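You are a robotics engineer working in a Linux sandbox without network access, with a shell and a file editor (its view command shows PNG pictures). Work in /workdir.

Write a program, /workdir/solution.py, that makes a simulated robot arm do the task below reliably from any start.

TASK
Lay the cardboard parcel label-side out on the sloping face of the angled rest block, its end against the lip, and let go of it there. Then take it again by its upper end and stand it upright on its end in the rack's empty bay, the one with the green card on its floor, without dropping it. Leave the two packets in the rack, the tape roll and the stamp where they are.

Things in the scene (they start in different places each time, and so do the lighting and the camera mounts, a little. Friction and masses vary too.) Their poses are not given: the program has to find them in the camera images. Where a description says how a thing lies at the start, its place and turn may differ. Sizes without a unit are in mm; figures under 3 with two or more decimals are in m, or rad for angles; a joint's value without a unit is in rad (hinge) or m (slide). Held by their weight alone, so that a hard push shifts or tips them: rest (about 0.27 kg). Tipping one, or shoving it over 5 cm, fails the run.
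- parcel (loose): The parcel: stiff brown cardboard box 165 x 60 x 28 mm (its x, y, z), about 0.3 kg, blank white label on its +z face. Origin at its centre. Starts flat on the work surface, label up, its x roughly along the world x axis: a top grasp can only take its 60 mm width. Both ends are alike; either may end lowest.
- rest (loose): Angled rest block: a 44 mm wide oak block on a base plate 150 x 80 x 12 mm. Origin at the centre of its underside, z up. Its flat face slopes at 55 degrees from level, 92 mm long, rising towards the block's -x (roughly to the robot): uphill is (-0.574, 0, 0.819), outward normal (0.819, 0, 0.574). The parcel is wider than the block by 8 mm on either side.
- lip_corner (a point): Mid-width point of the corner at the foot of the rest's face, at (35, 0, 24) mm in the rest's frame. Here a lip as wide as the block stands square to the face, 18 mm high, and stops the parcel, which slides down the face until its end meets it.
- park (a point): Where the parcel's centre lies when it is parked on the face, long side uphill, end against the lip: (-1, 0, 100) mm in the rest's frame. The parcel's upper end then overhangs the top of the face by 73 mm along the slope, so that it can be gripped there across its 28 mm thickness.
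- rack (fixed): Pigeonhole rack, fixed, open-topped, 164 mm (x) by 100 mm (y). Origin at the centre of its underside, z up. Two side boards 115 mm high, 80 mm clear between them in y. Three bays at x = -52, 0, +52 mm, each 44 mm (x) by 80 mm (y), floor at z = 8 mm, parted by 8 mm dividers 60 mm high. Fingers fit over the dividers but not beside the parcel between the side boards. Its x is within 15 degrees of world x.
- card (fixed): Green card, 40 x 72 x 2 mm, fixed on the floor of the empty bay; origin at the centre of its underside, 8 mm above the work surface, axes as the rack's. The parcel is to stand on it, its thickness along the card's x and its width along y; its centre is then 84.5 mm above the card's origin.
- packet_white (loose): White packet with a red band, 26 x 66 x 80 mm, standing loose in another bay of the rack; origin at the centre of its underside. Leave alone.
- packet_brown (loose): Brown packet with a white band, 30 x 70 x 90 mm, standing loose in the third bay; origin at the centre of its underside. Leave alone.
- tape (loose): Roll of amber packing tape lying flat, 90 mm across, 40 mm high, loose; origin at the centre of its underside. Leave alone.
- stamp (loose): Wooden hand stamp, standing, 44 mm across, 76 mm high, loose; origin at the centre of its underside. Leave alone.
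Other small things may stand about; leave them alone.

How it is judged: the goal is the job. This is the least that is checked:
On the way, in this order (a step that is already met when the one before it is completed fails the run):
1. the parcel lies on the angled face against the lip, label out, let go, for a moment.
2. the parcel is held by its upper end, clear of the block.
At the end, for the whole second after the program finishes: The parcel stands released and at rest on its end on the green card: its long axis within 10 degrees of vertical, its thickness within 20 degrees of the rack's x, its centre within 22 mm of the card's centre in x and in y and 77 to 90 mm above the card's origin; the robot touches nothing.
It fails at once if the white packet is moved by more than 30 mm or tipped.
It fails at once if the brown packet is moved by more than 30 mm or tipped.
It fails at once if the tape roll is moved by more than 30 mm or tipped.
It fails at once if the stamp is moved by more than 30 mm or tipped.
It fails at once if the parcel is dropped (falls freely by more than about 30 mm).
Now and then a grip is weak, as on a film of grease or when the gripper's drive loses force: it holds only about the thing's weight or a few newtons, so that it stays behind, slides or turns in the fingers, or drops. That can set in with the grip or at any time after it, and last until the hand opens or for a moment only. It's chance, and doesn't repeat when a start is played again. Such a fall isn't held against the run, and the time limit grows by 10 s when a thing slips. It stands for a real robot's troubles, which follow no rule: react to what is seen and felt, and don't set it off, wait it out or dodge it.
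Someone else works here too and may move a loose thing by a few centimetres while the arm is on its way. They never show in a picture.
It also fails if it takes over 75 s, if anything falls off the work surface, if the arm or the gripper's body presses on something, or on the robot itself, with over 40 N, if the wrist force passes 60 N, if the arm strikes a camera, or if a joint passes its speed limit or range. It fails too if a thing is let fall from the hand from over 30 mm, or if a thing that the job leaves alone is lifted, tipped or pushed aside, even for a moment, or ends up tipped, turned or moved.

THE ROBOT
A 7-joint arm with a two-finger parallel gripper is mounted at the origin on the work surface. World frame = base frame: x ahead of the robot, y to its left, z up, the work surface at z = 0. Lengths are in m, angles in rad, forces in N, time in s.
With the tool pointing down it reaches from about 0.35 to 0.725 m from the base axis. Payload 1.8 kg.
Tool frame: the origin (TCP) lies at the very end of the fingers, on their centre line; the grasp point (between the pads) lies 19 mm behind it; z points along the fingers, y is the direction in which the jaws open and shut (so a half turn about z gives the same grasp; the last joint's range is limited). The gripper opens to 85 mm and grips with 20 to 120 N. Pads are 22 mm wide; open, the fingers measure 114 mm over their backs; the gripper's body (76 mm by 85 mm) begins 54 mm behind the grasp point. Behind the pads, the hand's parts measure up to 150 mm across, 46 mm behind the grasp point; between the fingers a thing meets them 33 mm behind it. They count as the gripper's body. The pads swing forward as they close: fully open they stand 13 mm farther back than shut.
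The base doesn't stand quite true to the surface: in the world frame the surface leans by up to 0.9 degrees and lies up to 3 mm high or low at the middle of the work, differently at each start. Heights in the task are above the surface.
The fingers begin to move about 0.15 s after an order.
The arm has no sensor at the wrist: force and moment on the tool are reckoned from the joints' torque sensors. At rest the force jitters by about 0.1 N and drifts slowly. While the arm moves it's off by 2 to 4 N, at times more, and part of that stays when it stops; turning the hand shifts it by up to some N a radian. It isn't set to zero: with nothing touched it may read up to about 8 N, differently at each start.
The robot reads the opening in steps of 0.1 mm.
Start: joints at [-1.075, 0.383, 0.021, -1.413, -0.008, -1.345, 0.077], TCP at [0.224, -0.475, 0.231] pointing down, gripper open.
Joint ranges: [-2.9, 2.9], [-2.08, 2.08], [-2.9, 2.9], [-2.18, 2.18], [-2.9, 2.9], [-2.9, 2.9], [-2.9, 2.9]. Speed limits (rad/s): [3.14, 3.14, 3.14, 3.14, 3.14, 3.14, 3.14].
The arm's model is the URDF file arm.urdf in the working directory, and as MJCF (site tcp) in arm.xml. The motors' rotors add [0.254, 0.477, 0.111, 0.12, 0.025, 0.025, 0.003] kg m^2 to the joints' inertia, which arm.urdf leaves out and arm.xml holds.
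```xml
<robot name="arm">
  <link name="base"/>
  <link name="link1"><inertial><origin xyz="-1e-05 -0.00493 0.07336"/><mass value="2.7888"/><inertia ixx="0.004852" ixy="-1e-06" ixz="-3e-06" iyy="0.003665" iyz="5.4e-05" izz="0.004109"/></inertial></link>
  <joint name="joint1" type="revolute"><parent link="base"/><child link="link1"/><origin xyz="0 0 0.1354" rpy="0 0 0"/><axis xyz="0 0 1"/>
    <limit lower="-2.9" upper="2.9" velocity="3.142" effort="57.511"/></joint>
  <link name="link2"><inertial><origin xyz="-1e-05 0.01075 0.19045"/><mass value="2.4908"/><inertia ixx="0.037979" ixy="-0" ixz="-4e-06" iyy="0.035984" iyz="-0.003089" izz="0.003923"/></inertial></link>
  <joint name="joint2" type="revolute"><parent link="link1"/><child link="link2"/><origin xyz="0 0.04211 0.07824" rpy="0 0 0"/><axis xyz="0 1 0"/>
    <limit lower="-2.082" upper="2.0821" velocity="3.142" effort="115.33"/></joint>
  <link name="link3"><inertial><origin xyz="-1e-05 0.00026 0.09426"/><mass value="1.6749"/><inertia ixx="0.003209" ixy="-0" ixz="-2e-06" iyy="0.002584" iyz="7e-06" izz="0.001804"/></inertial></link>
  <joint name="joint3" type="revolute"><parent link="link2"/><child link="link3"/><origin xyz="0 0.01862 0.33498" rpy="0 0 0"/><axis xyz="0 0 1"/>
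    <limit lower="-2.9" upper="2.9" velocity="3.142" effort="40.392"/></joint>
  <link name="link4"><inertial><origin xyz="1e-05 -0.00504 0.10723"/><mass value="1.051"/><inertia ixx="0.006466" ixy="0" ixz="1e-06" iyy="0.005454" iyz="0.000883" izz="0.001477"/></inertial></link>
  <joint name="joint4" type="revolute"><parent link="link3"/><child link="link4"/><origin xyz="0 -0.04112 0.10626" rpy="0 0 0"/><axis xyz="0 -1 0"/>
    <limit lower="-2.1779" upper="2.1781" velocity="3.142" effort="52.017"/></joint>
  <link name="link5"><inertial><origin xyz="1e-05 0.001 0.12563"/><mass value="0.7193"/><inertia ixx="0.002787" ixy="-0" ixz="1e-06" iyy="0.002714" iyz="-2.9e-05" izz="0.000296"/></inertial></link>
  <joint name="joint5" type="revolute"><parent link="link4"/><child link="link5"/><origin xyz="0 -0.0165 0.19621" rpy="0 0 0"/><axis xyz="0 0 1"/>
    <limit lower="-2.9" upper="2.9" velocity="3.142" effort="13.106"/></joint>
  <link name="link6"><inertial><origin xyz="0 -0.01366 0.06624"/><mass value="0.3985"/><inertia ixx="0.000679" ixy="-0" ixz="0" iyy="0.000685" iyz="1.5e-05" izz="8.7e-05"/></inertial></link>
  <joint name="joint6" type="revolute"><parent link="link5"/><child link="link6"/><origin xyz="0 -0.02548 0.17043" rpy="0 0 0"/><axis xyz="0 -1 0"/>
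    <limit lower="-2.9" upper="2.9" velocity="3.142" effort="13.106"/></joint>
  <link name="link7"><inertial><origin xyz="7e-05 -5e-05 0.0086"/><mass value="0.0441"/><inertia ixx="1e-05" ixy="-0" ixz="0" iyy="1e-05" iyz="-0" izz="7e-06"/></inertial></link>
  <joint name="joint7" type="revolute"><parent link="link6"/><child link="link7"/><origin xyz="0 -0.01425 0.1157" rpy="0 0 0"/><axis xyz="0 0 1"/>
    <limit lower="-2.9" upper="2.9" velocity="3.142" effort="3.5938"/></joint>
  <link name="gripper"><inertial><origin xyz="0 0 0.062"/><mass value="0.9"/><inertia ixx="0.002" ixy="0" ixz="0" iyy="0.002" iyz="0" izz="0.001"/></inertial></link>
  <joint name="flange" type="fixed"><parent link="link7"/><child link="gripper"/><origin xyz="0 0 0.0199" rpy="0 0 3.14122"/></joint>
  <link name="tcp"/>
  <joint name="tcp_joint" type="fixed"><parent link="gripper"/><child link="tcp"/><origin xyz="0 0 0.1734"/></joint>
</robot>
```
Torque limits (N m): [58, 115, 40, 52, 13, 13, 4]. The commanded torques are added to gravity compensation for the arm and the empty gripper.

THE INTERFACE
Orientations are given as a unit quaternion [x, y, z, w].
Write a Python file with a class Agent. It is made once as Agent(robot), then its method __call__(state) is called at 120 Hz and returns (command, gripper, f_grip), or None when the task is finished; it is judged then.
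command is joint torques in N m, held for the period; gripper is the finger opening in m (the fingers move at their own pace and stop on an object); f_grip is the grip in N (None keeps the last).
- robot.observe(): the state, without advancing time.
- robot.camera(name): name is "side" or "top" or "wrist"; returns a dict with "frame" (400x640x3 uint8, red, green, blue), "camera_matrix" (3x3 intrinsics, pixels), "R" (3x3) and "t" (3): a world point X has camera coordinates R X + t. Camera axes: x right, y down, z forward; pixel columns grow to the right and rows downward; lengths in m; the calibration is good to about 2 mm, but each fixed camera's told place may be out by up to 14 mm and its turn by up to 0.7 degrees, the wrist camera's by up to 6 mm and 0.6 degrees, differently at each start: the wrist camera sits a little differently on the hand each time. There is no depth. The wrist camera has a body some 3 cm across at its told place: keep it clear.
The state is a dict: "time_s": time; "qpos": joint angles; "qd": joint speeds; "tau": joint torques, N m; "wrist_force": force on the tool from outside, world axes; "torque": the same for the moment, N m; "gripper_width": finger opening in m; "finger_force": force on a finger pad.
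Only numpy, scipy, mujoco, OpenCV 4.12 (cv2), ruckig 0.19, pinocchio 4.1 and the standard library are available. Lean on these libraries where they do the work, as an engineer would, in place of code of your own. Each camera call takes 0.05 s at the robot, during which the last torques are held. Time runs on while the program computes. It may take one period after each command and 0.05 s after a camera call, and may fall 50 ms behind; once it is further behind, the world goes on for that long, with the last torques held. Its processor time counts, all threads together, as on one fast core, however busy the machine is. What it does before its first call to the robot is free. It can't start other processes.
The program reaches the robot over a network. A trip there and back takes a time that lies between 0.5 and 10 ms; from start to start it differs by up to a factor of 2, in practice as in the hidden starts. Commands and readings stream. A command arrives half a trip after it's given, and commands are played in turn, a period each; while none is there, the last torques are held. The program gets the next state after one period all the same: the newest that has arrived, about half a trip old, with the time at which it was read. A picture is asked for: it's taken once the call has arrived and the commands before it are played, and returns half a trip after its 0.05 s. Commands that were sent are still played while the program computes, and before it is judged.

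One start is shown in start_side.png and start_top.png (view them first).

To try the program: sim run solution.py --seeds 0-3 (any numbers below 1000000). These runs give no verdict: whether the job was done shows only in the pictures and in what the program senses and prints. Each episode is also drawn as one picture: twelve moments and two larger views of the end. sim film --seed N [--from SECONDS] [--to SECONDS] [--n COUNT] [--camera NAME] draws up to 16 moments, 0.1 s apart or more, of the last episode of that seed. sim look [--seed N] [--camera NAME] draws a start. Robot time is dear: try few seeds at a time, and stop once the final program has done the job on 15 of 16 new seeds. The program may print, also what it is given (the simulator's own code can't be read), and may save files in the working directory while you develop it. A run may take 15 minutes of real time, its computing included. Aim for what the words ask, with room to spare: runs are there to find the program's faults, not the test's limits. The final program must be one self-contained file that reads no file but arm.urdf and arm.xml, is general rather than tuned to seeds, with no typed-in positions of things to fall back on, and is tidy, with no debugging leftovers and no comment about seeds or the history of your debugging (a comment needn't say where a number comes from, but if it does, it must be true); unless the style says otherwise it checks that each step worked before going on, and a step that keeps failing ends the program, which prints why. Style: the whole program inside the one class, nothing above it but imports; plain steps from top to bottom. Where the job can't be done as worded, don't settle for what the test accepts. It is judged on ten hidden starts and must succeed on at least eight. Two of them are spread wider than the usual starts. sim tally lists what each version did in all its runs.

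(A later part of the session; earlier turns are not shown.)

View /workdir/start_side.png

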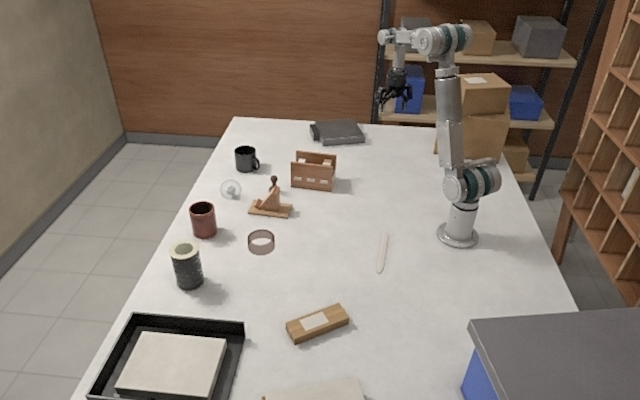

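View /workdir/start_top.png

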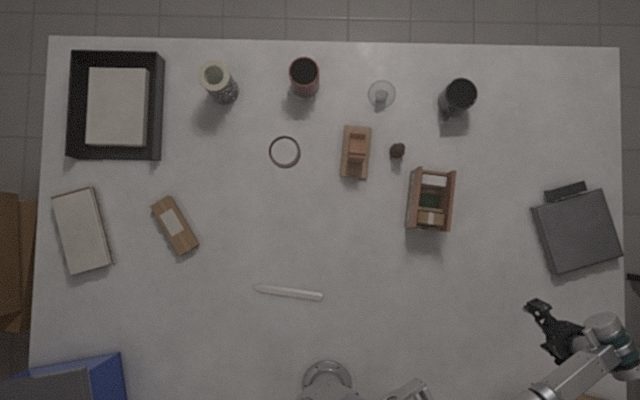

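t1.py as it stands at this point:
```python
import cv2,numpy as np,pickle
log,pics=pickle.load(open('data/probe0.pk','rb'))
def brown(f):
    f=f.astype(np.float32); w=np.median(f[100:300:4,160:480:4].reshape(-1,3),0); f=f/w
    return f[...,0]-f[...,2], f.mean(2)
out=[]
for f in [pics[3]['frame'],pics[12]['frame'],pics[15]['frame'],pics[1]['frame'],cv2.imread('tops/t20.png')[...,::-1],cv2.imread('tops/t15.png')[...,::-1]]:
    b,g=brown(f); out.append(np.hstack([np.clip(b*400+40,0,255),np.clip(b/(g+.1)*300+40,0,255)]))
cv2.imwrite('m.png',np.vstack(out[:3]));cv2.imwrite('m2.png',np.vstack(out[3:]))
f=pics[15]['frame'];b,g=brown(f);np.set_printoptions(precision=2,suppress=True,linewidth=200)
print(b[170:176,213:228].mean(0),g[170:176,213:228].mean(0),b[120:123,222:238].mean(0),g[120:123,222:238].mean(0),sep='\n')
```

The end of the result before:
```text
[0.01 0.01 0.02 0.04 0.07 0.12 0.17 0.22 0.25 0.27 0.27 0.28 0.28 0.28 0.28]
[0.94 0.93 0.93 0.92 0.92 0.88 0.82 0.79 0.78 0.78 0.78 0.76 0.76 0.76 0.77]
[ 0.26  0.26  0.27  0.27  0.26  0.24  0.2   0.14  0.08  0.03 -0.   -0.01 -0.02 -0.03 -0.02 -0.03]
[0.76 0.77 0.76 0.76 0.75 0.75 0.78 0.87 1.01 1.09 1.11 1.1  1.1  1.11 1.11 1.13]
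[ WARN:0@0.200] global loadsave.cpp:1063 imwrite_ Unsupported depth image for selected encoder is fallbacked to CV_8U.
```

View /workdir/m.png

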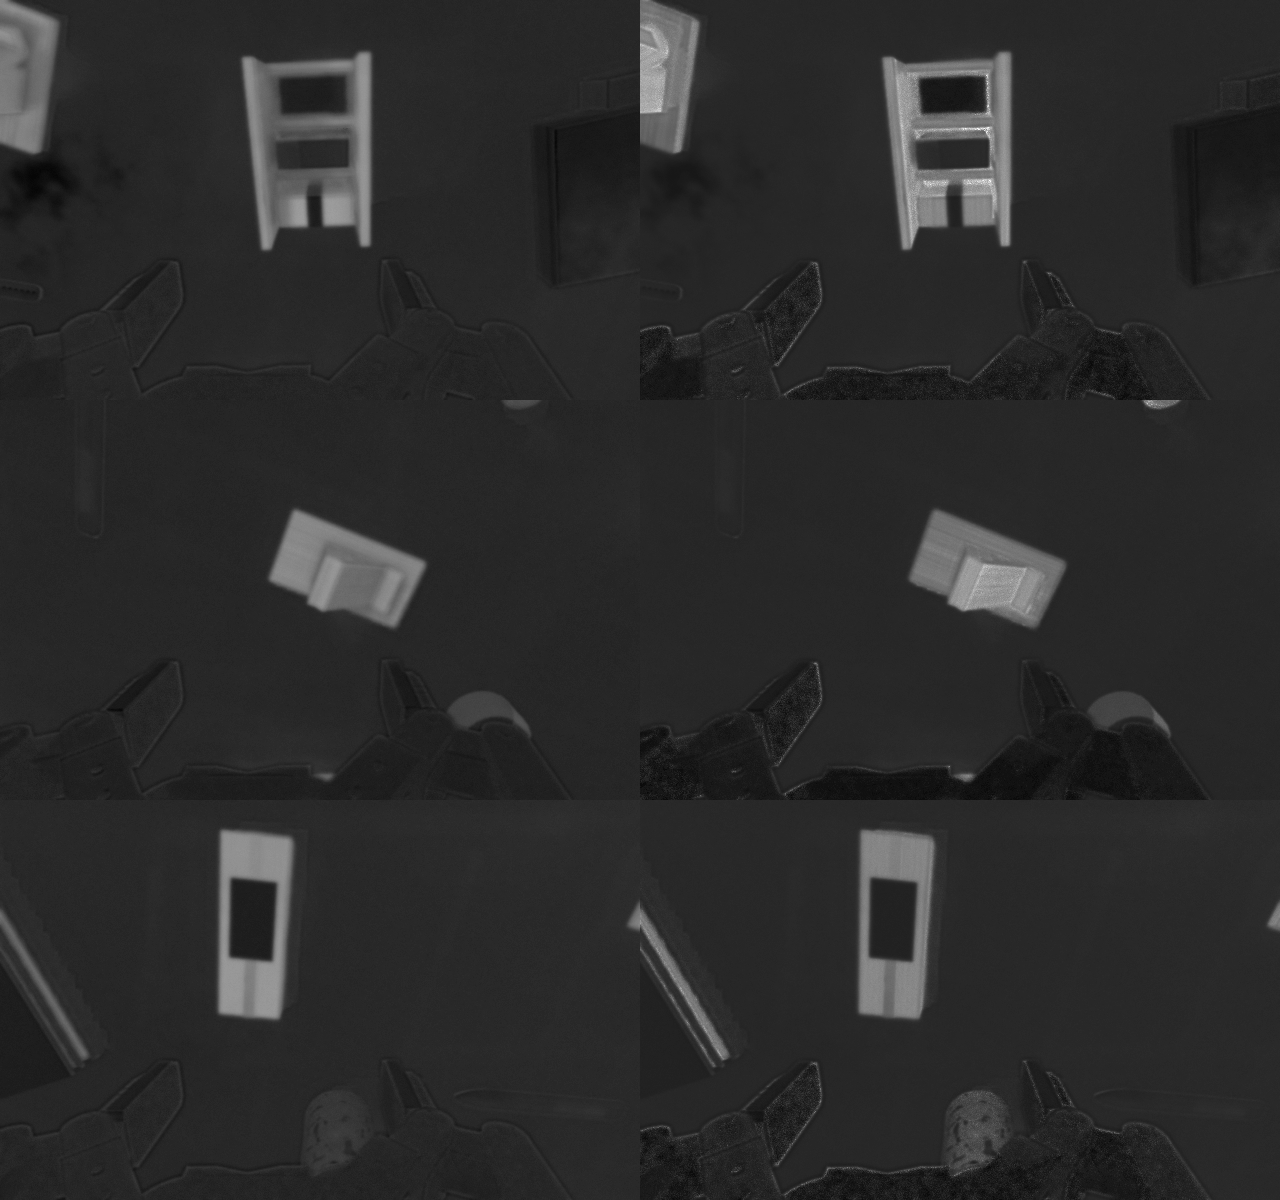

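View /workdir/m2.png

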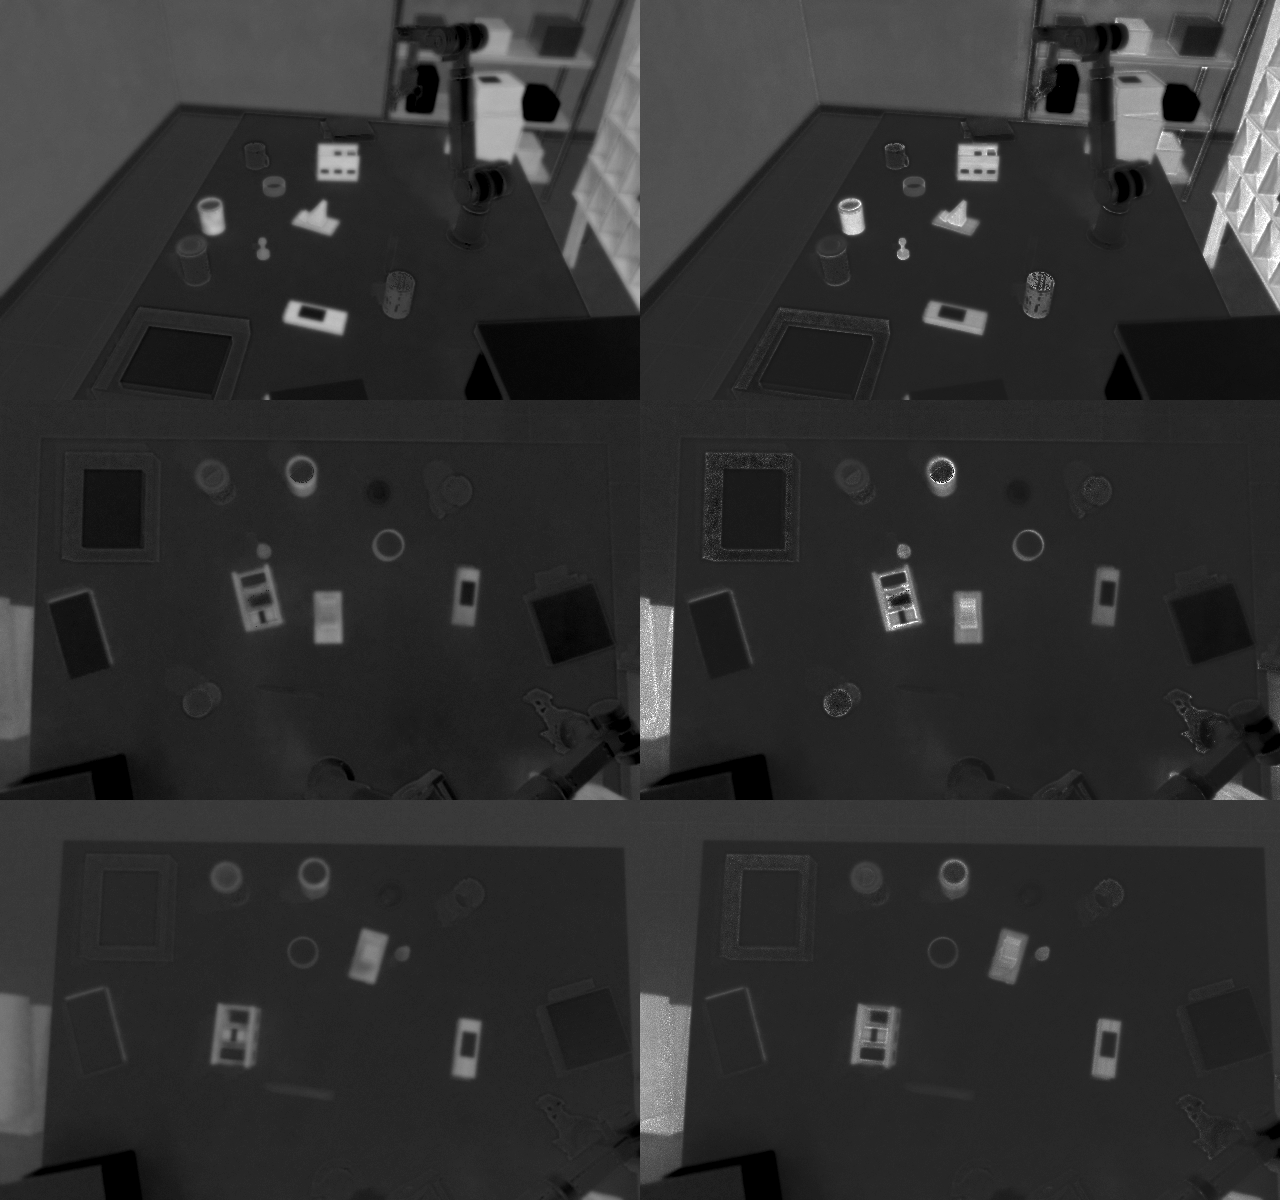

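```bash
cd /workdir; cat > vis.py <<'E'
import cv2, numpy as np
from types import SimpleNamespace
from scipy.optimize import least_squares
from scipy.spatial.transform import Rotation
class V:
    LABEL=(-0.026,0.046,0.021)
    def __init__(self):
        box=lambda x0,x1,y0,y1,z0,z1: self.prism([(x0,z0),(x1,z0),(x1,z1),(x0,z1)],y0,y1)
        self.shapes={
         'parcel':[box(-82.5,82.5,-30,30,-14,14)],
         'rest':[box(-75,75,-40,40,0,12), self.prism([(35,24),(-17.8,99.4),(-30,91),(-30,12),(35,12)],-22,22), self.prism([(35,24),(49.7,34.3),(55,27),(40,16)],-22,22)],
         'rack':[box(-82,82,40,50,0,115),box(-82,82,-50,-40,0,115),box(-82,82,-40,40,0,60)]}
        self.mount_fix=np.eye(4)
    @staticmethod
    def prism(profile,y0,y1): return np.array([(x,y,z) for x,z in profile for y in (y0,y1)])/1000
    @staticmethod
    def pose(p=(0,0,0),r=(0,0,0)):
        T=np.eye(4); T[:3,:3]=cv2.Rodrigues(np.array(r,float))[0]; T[:3,3]=p; return T
    def view(self,shot,name):
        rgb=shot['frame'].astype(np.float32)
        s=rgb[60:300:6,140:500:6].reshape(-1,3); s=s[(s[:,0]<1.3*s[:,2])&(s.sum(1)>150)]
        rgb/=np.median(s,0)
        E=np.eye(4);E[:3,:3]=shot['R'];E[:3,3]=shot['t']
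        return SimpleNamespace(name=name,K=np.array(shot['camera_matrix']),E=E,rgb=rgb,brown=rgb[...,0]-rgb[...,2],grey=cv2.cvtColor(rgb,cv2.COLOR_RGB2GRAY),frame=shot['frame'])
    def project(self,view,T,X,fix=None):
        E=view.E@T
        if view.name=='wrist': E=(self.mount_fix if fix is None else fix)@E
        P=(X@E[:3,:3].T+E[:3,3])@view.K.T
        return P[:,:2]/np.maximum(P[:,2:],.01)
    def label(self,view,T):
        x0,x1,h=self.LABEL
        eye=np.linalg.inv(view.E@T)[:3,3]-(0,0,.014)
        if eye[2]<.3*np.linalg.norm(eye): return None
        return np.array([(x0,-h,.014),(x1,-h,.014),(x1,h,.014),(x0,h,.014)])
    def silhouette(self,view,thing,T):
        mask=np.zeros(view.brown.shape,np.uint8)
        for part in self.shapes[thing]:
            cv2.fillConvexPoly(mask,cv2.convexHull((self.project(view,T,part)*16).astype(np.int32)),1,shift=4)
        return mask
    def outline(self,view,thing,T):
        loops=[(p,1) for p in self.shapes[thing]]
        if thing=='parcel' and (l:=self.label(view,T)) is not None: loops.append((l,-1))
        X,N,S=[],[],[]
        for part,sign in loops:
            uv=self.project(view,T,part); ring=cv2.convexHull(uv.astype(np.float32),returnPoints=False)[:,0]
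            for a,b in zip(ring,np.roll(ring,-1)):
                d=uv[b]-uv[a]; L=np.hypot(*d)
                if L<8: continue
                s=np.linspace(3/L,1-3/L,min(int(L/3),40))
                X.append(part[a]+s[:,None]*(part[b]-part[a])); N.append(np.tile(sign*np.array([d[1],-d[0]])/L,(len(s),1))); S.append(np.full(len(s),sign))
        X,N,S=np.vstack(X),np.vstack(N),np.hstack(S)
        uv=self.project(view,T,X); out=uv+4*N
        keep=((uv>5)&(uv<(634,394))).all(1)&((S<0)|(self.sample(self.silhouette(view,thing,T),out[:,None])[:,0]==0))
        return X[keep],N[keep],uv[keep]
    @staticmethod
    def sample(im,uv): return cv2.remap(im,uv.astype(np.float32),None,cv2.INTER_LINEAR,borderMode=cv2.BORDER_REPLICATE)
    def edges(self,view,thing,T,reach):
        X,N,uv=self.outline(view,thing,T)
        steps=np.arange(-reach-4,reach+5); line=uv[:,None]+steps[:,None]*N[:,None]
        b=self.sample(view.brown,line); g=self.sample(view.grey,line)
        drop=b[:,2:-4]-b[:,4:-2]; drop=(b[:,2:-4]+b[:,1:-5]-b[:,4:-2]-b[:,5:-1])
        d=drop[:,1:-1]; inside,outside=b[:,:-8],b[:,8:]
        ok=(d>=drop[:,:-2])&(d>drop[:,2:])&(d>.05)&(outside<.4*inside)&(g[:,8:]>.28)
        k=np.argmax(ok*(1-.5*np.abs(steps[4:-4])/reach)*np.minimum(d,.15),1); i=np.arange(len(k)); found=ok[i,k]
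        l,c,r=drop[i,k],drop[i,k+1],drop[i,k+2]
        off=k-reach+.5*(r-l)/np.maximum(2*c-l-r,1e-6)
        return X[found],N[found],(uv+off[:,None]*N)[found],off[found],len(X)
    def fit(self,views,thing,T0,sigma,reaches=(14,8,4,3),calibrate=False):
        sigma=np.r_[sigma,[.004]*3+[.007]*3 if calibrate else []]; x=np.zeros(len(sigma))
        def unpack(x):
            d=x*sigma
            return T0@self.pose(d[:3],d[3:6]), self.pose(d[6:9],d[9:]) if calibrate else self.mount_fix
        for reach in reaches:
            T,self.mount_fix=unpack(x)
            found=[self.edges(v,thing,T,reach) for v in views]
            def res(x):
                T,fix=unpack(x)
                e=np.hstack([((self.project(v,T,X,fix)-uv)*N).sum(1) for v,(X,N,uv,_,_) in zip(views,found)])
                c=reach/5
                return np.r_[.4*np.sign(e)*c*np.sqrt(np.log1p((e/c)**2)),x]
            x=least_squares(res,x,method='lm',max_nfev=8*len(x),ftol=1e-3).x
        T,self.mount_fix=unpack(x)
        found=[self.edges(v,thing,T,3) for v in views]
        return T,sum((abs(f[3])<1.5).sum() for f in found)/sum(f[4] for f in found)
    def search(self,view,thing,attitudes,yaws,taken=()):
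        wood=np.clip(view.brown/(cv2.GaussianBlur(view.grey,None,1.5)+.1)/.16-.25,0,1)
        wood=np.clip(wood*2-.5,0,1)
        for t,T in taken: wood[cv2.dilate(self.silhouette(view,t,T),np.ones((3,3)))>0]=.3
        n,_,stats,cent=cv2.connectedComponentsWithStats((wood>.5).astype(np.uint8))
        cam=np.linalg.inv(view.E); best=(-1,None)
        for (x,y,w,h,area),c in zip(stats[1:],cent[1:]):
            ray=cam[:3,:3]@np.linalg.solve(view.K,[*c,1]); p=cam[:3,3]-ray*(cam[2,3]-.03)/ray[2]
            if area<200 or not(.25<np.hypot(*p[:2])<.8 and p[0]>.15): continue
            x0,y0=max(x-25,0),max(y-25,0); win=wood[y0:y+h+25,x0:x+w+25]
            for A in attitudes:
              for yaw in yaws:
                T=self.pose((*p[:2],0),(0,0,yaw))@A
                m=self.silhouette(view,thing,T); bx,by,bw,bh=cv2.boundingRect(m); bx,by=max(bx-4,0),max(by-4,0)
                full=m.copy() 
                if thing=='parcel' and (l:=self.label(view,T)) is not None: cv2.fillConvexPoly(m,self.project(view,T,l).round().astype(np.int32),0)
                m=m[by:by+bh+8,bx:bx+bw+8].astype(np.float32); full=full[by:by+bh+8,bx:bx+bw+8].astype(np.float32)
                band=cv2.dilate(full,np.ones((9,9)))-m
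                if thing=='rack': m-=cv2.erode(m,np.ones((11,11)))
                if m.shape[0]>win.shape[0] or m.shape[1]>win.shape[1]: continue
                _,score,_,(u,v)=cv2.minMaxLoc(cv2.matchTemplate(win,m/m.sum()-band/band.sum(),cv2.TM_CCORR))
                if score>best[0]:
                    T[:3,3]+=cam[:3,:2]@[x0+u-bx,y0+v-by]*cam[2,3]/view.K[0,0]*(1,1,0); best=score,T
        return best
    def draw(self,view,thing,T,im=None,z=1):
        im=cv2.resize(view.frame[...,::-1],None,fx=z,fy=z,interpolation=cv2.INTER_CUBIC) if im is None else im
        for p in self.outline(view,thing,T)[2]: cv2.circle(im,tuple(((p+.5)*z-.5).round().astype(int).tolist()),1,(0,255,0) if thing!='rest' else (255,0,0),-1)
        return im
E
cat > t2.py <<'E'
from vis import *
import pickle,time
np.set_printoptions(precision=4,suppress=True,linewidth=200)
log,pics=pickle.load(open('data/probe0.pk','rb'))
v=V(); out=[]
for s in range(40):
    sh=dict(pics[0]); sh['frame']=cv2.imread(f'tops/t{s}.png')[...,::-1]; w=v.view(sh,'top'); t0=time.time()
    a=v.search(w,'rack',[np.eye(4)],np.radians(np.arange(-20,21,10)))
    b=v.search(w,'rest',[np.eye(4)],np.radians(np.arange(-50,51,10)),[('rack',a[1])])
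    c=v.search(w,'parcel',[v.pose((0,0,.014))],np.radians(np.arange(-90,90,10)),[('rack',a[1]),('rest',b[1])])
    print(s,'%.2f'%(time.time()-t0),*['| %.2f %.3f %.3f %4.0f'%(k[0],k[1][0,3],k[1][1,3],np.degrees(np.arctan2(k[1][1,0],k[1][0,0]))) for k in (a,b,c)])
    im=v.draw(w,'rack',a[1]);v.draw(w,'rest',b[1],im);v.draw(w,'parcel',c[1],im);out.append(im[100:290,130:530])
    if s==0: P=dict(rack=a[1],rest=b[1],parcel=c[1])
cv2.imwrite('m.png',np.vstack([np.hstack(out[i:i+4]) for i in range(0,40,4)]))
W=[v.view(p,'wrist') for p in pics if p['name']=='wrist']
def show(n,T,s): print(n,T[:3,3],np.degrees(Rotation.from_matrix(T[:3,:3]).as_rotvec()),s)
sg=[.02,.02,.005,.008,.008,.1]
T,s=v.fit(W[1:2],'rack',P['rack'],sg,(30,20,10,5));show('rack',T,s)
t0=time.time();T,s=v.fit([W[1],W[2]],'rack',T,sg,calibrate=True);show('rack',T,s);show('fix',v.mount_fix,time.time()-t0);P['rack']=T
for i in (1,2): show(i,*v.fit([W[i]],'rack',T,sg))
for i in ([3],[4],[3,4]): 
    T,s=v.fit([W[k] for k in i],'rest',P['rest'],sg,(30,20,10,5,3));show(('rest',i),T,s)
P['rest']=T
T,s=v.fit([W[5]],'parcel',P['parcel'],sg,(30,20,10,5,3));show('parcel',T,s);P['parcel']=T
X,N,uv,off,_=v.edges(W[5],'parcel',T,6);print(np.c_[X*1000,off][::8].round(1))
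S=v.view(pics[1],'side');Ts,s=v.fit([S],'rest',P['rest'],[.02,.02,.001,.001,.001,.1]);show('side',Ts,s)
ims=[v.draw(W[1],'rack',P['rack'],z=3)[120:780,600:1260],v.draw(W[2],'rack',P['rack'],z=3)[200:860,480:1140],v.draw(W[3],'rest',P['rest'],z=3)[60:720,600:1260],v.draw(W[4],'rest',P['rest'],z=3)[200:860,700:1360],v.draw(W[5],'parcel',P['parcel'],z=3)[40:700,450:1110],v.draw(S,'rest',Ts,z=10)[1850:2510,2830:3490]]
cv2.imwrite('m2.png',np.vstack([np.hstack(ims[:3]),np.hstack(ims[3:])]))
E
python3 t2.py
```

View /workdir/m.png

View /workdir/m2.png

```text
0 0.21 | 0.80 0.482 -0.332   10 | 0.90 0.530 0.004  -20 | 0.85 0.478 0.433  -10
1 0.22 | 0.73 0.542 -0.317    0 | 0.88 0.541 -0.083   20 | 0.84 0.541 0.193  -10
2 0.19 | 0.77 0.466 -0.221  -10 | 0.87 0.619 -0.027  -20 | 0.86 0.453 0.330  -20
3 0.21 | 0.76 0.526 -0.424  -10 | 0.94 0.579 -0.003    0 | 0.79 0.491 0.232    0
4 0.20 | 0.69 0.523 -0.395  -10 | 0.90 0.564 -0.087  -20 | 0.84 0.564 0.279    0
5 0.19 | 0.71 0.487 0.293  -10 | 0.91 0.519 -0.026  -10 | 0.79 0.511 -0.332  -30
6 0.20 | 0.73 0.454 0.276  -10 | 0.88 0.447 0.079  -10 | 0.80 0.567 -0.386   40
7 0.20 | 0.62 0.546 -0.310   10 | 0.91 0.462 0.010  -10 | 0.82 0.406 0.403  -10
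8 0.20 | 0.72 0.390 0.429  -10 | 0.91 0.655 -0.062   10 | 0.83 0.417 -0.249    0
9 0.20 | 0.64 0.531 0.284   10 | 0.93 0.641 -0.116   10 | 0.88 0.366 -0.348  -30
10 0.19 | 0.77 0.424 -0.358   10 | 0.88 0.644 0.061  -10 | 0.78 0.407 0.241  -20
11 0.22 | 0.82 0.399 0.302  -10 | 0.90 0.454 -0.131  -20 | 0.78 0.521 -0.397   20
12 0.20 | 0.81 0.431 -0.366  -10 | 0.91 0.634 0.079  -10 | 0.80 0.367 0.328   10
13 0.18 | 0.65 0.599 -0.262  -20 | 0.92 0.638 0.005  -10 | 0.73 0.495 0.281  -10
14 0.18 | 0.63 0.576 0.373   10 | 0.92 0.515 -0.086   10 | 0.80 0.431 -0.241  -40
15 0.15 | 0.63 0.442 0.267  -10 | 0.86 0.667 -0.105  -20 | 0.79 0.398 -0.376  -10
16 0.24 | 0.82 0.459 -0.435   10 | 0.87 0.651 0.003    0 | 0.80 0.564 0.351   30
17 0.27 | 0.55 0.488 0.293    0 | 0.89 0.580 -0.009  -10 | 0.80 0.473 -0.413   10
18 0.24 | 0.63 0.570 0.334    0 | 0.88 0.490 0.046  -20 | 0.78 0.498 -0.265   10
19 0.23 | 0.67 0.525 0.323    0 | 0.89 0.623 0.013  -20 | 0.82 0.478 -0.294   10
20 0.25 | 0.69 0.541 0.208   10 | 0.92 0.489 0.015    0 | 0.69 0.542 -0.379  -10
21 0.25 | 0.68 0.488 0.295  -10 | 0.88 0.488 0.120  -10 | 0.86 0.448 -0.361  -10
22 0.20 | 0.74 0.469 0.356   10 | 0.87 0.649 0.010    0 | 0.82 0.410 -0.438  -50
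23 0.17 | 0.65 0.555 -0.264  -10 | 0.87 0.636 -0.015  -20 | 0.78 0.430 0.240  -20
24 0.16 | 0.78 0.528 -0.394  -10 | 0.92 0.465 0.042    0 | 0.81 0.391 0.227  -30
25 0.16 | 0.66 0.518 -0.304   10 | 0.89 0.647 -0.144    0 | 0.76 0.382 0.296   20
26 0.17 | 0.66 0.401 0.200  -10 | 0.88 0.586 -0.037   10 | 0.76 0.548 -0.288  -20
27 0.18 | 0.71 0.406 -0.289  -10 | 0.91 0.699 -0.059  -10 | 0.88 0.444 0.209  -30
28 0.20 | 0.82 0.473 -0.302   10 | 0.90 0.600 -0.089  -20 | 0.81 0.528 0.286   40
29 0.24 | 0.82 0.349 -0.320    0 | 0.91 0.626 0.062  -10 | 0.83 0.412 0.152   10
30 0.21 | 0.90 0.555 0.360  -10 | 0.87 0.638 -0.087    0 | 0.82 0.388 -0.410  -20
31 0.21 | 0.69 0.445 -0.407  -10 | 0.90 0.588 -0.082    0 | 0.83 0.524 0.339   40
32 0.20 | 0.71 0.537 0.421   10 | 0.87 0.498 0.058  -10 | 0.84 0.509 -0.206   10
33 0.25 | 0.88 0.507 -0.410    0 | 0.92 0.632 -0.016  -10 | 0.79 0.548 0.338  -20
34 0.24 | 0.72 0.384 0.213   10 | 0.88 0.490 -0.024    0 | 0.74 0.372 -0.289   30
35 0.27 | 0.57 0.358 0.300   10 | 0.86 0.433 -0.069   20 | 0.83 0.556 -0.319  -40
36 0.18 | 0.78 0.416 -0.383   10 | 0.86 0.474 0.024  -10 | 0.83 0.582 0.435  -10
37 0.17 | 0.85 0.494 -0.424  -10 | 0.90 0.523 0.055   10 | 0.88 0.451 0.348   20
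38 0.18 | 0.84 0.515 0.358    0 | 0.90 0.683 -0.033    0 | 0.82 0.565 -0.260  -20
39 0.19 | 0.75 0.477 0.226  -10 | 0.90 0.492 0.099  -10 | 0.78 0.596 -0.304   30
rack [ 0.4703 -0.3343 -0.0005] [-0.0211  0.0272  6.6832] 0.9285714285714286
rack [ 0.4758 -0.3324 -0.0007] [ 0.3088 -0.1163  6.7441] 0.844632768361582
fix [0.0009 0.003  0.0011] [-0.3991 -0.0064 -0.0228] 0.0611574649810791
1 [ 0.4758 -0.3324 -0.0008] [ 0.2992 -0.1594  6.6655] 0.9166666666666666
2 [ 0.4758 -0.332  -0.0006] [ 0.6019 -0.1747  6.855 ] 0.7891891891891892
('rest', [3]) [0.5215 0.004  0.0043] [  0.0159   0.0049 -16.5063] 1.0
('rest', [4]) [0.5198 0.0038 0.0032] [  0.1568   0.0227 -16.3402] 0.9850746268656716
('rest', [3, 4]) [0.5205 0.004  0.004 ] [  0.1274   0.0296 -16.3766] 0.9809160305343512
parcel [0.4653 0.431  0.0159] [ 0.0723  0.0484 -7.0462] 0.8695652173913043
[[ 79.5 -30.  -14.   -0.3]
 [ 46.9 -30.  -14.   -0.3]
 [ 14.3 -30.  -14.   -0.2]
 [-18.3 -30.  -14.   -0.7]
 [-51.  -30.  -14.   -0.3]
 [-82.5 -30.   -5.3   0.1]
 [-82.5 -12.8  14.    0.8]
 [-82.5  10.   14.    1.1]
 [-75.7  30.   14.   -0.1]
 [-43.   30.   14.   -0.1]
 [-10.2  30.   14.    0. ]
 [ 22.5  30.   14.   -0.1]
 [ 55.2  30.   14.   -0. ]
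 [ 82.5  24.9  14.    1.8]
 [ 82.5   5.   14.    2.4]
 [ 82.5 -15.   14.    2.4]
 [-18.   21.   14.    0.5]
 [  3.3  21.   14.    0.6]
 [ 24.7  21.   14.    0.5]
 [ 46.   18.3  14.    0. ]
 [ 46.   -2.6  14.    0. ]
 [ 40.6 -21.   14.    0.2]
 [ 19.3 -21.   14.    0.1]
 [ -2.  -21.   14.    0.1]
 [-23.3 -21.   14.    0.1]
 [-26.    1.4  14.    0.2]]
side [0.5136 0.025  0.0039] [  0.1275   0.0297 -16.4623] 0.9545454545454546
```

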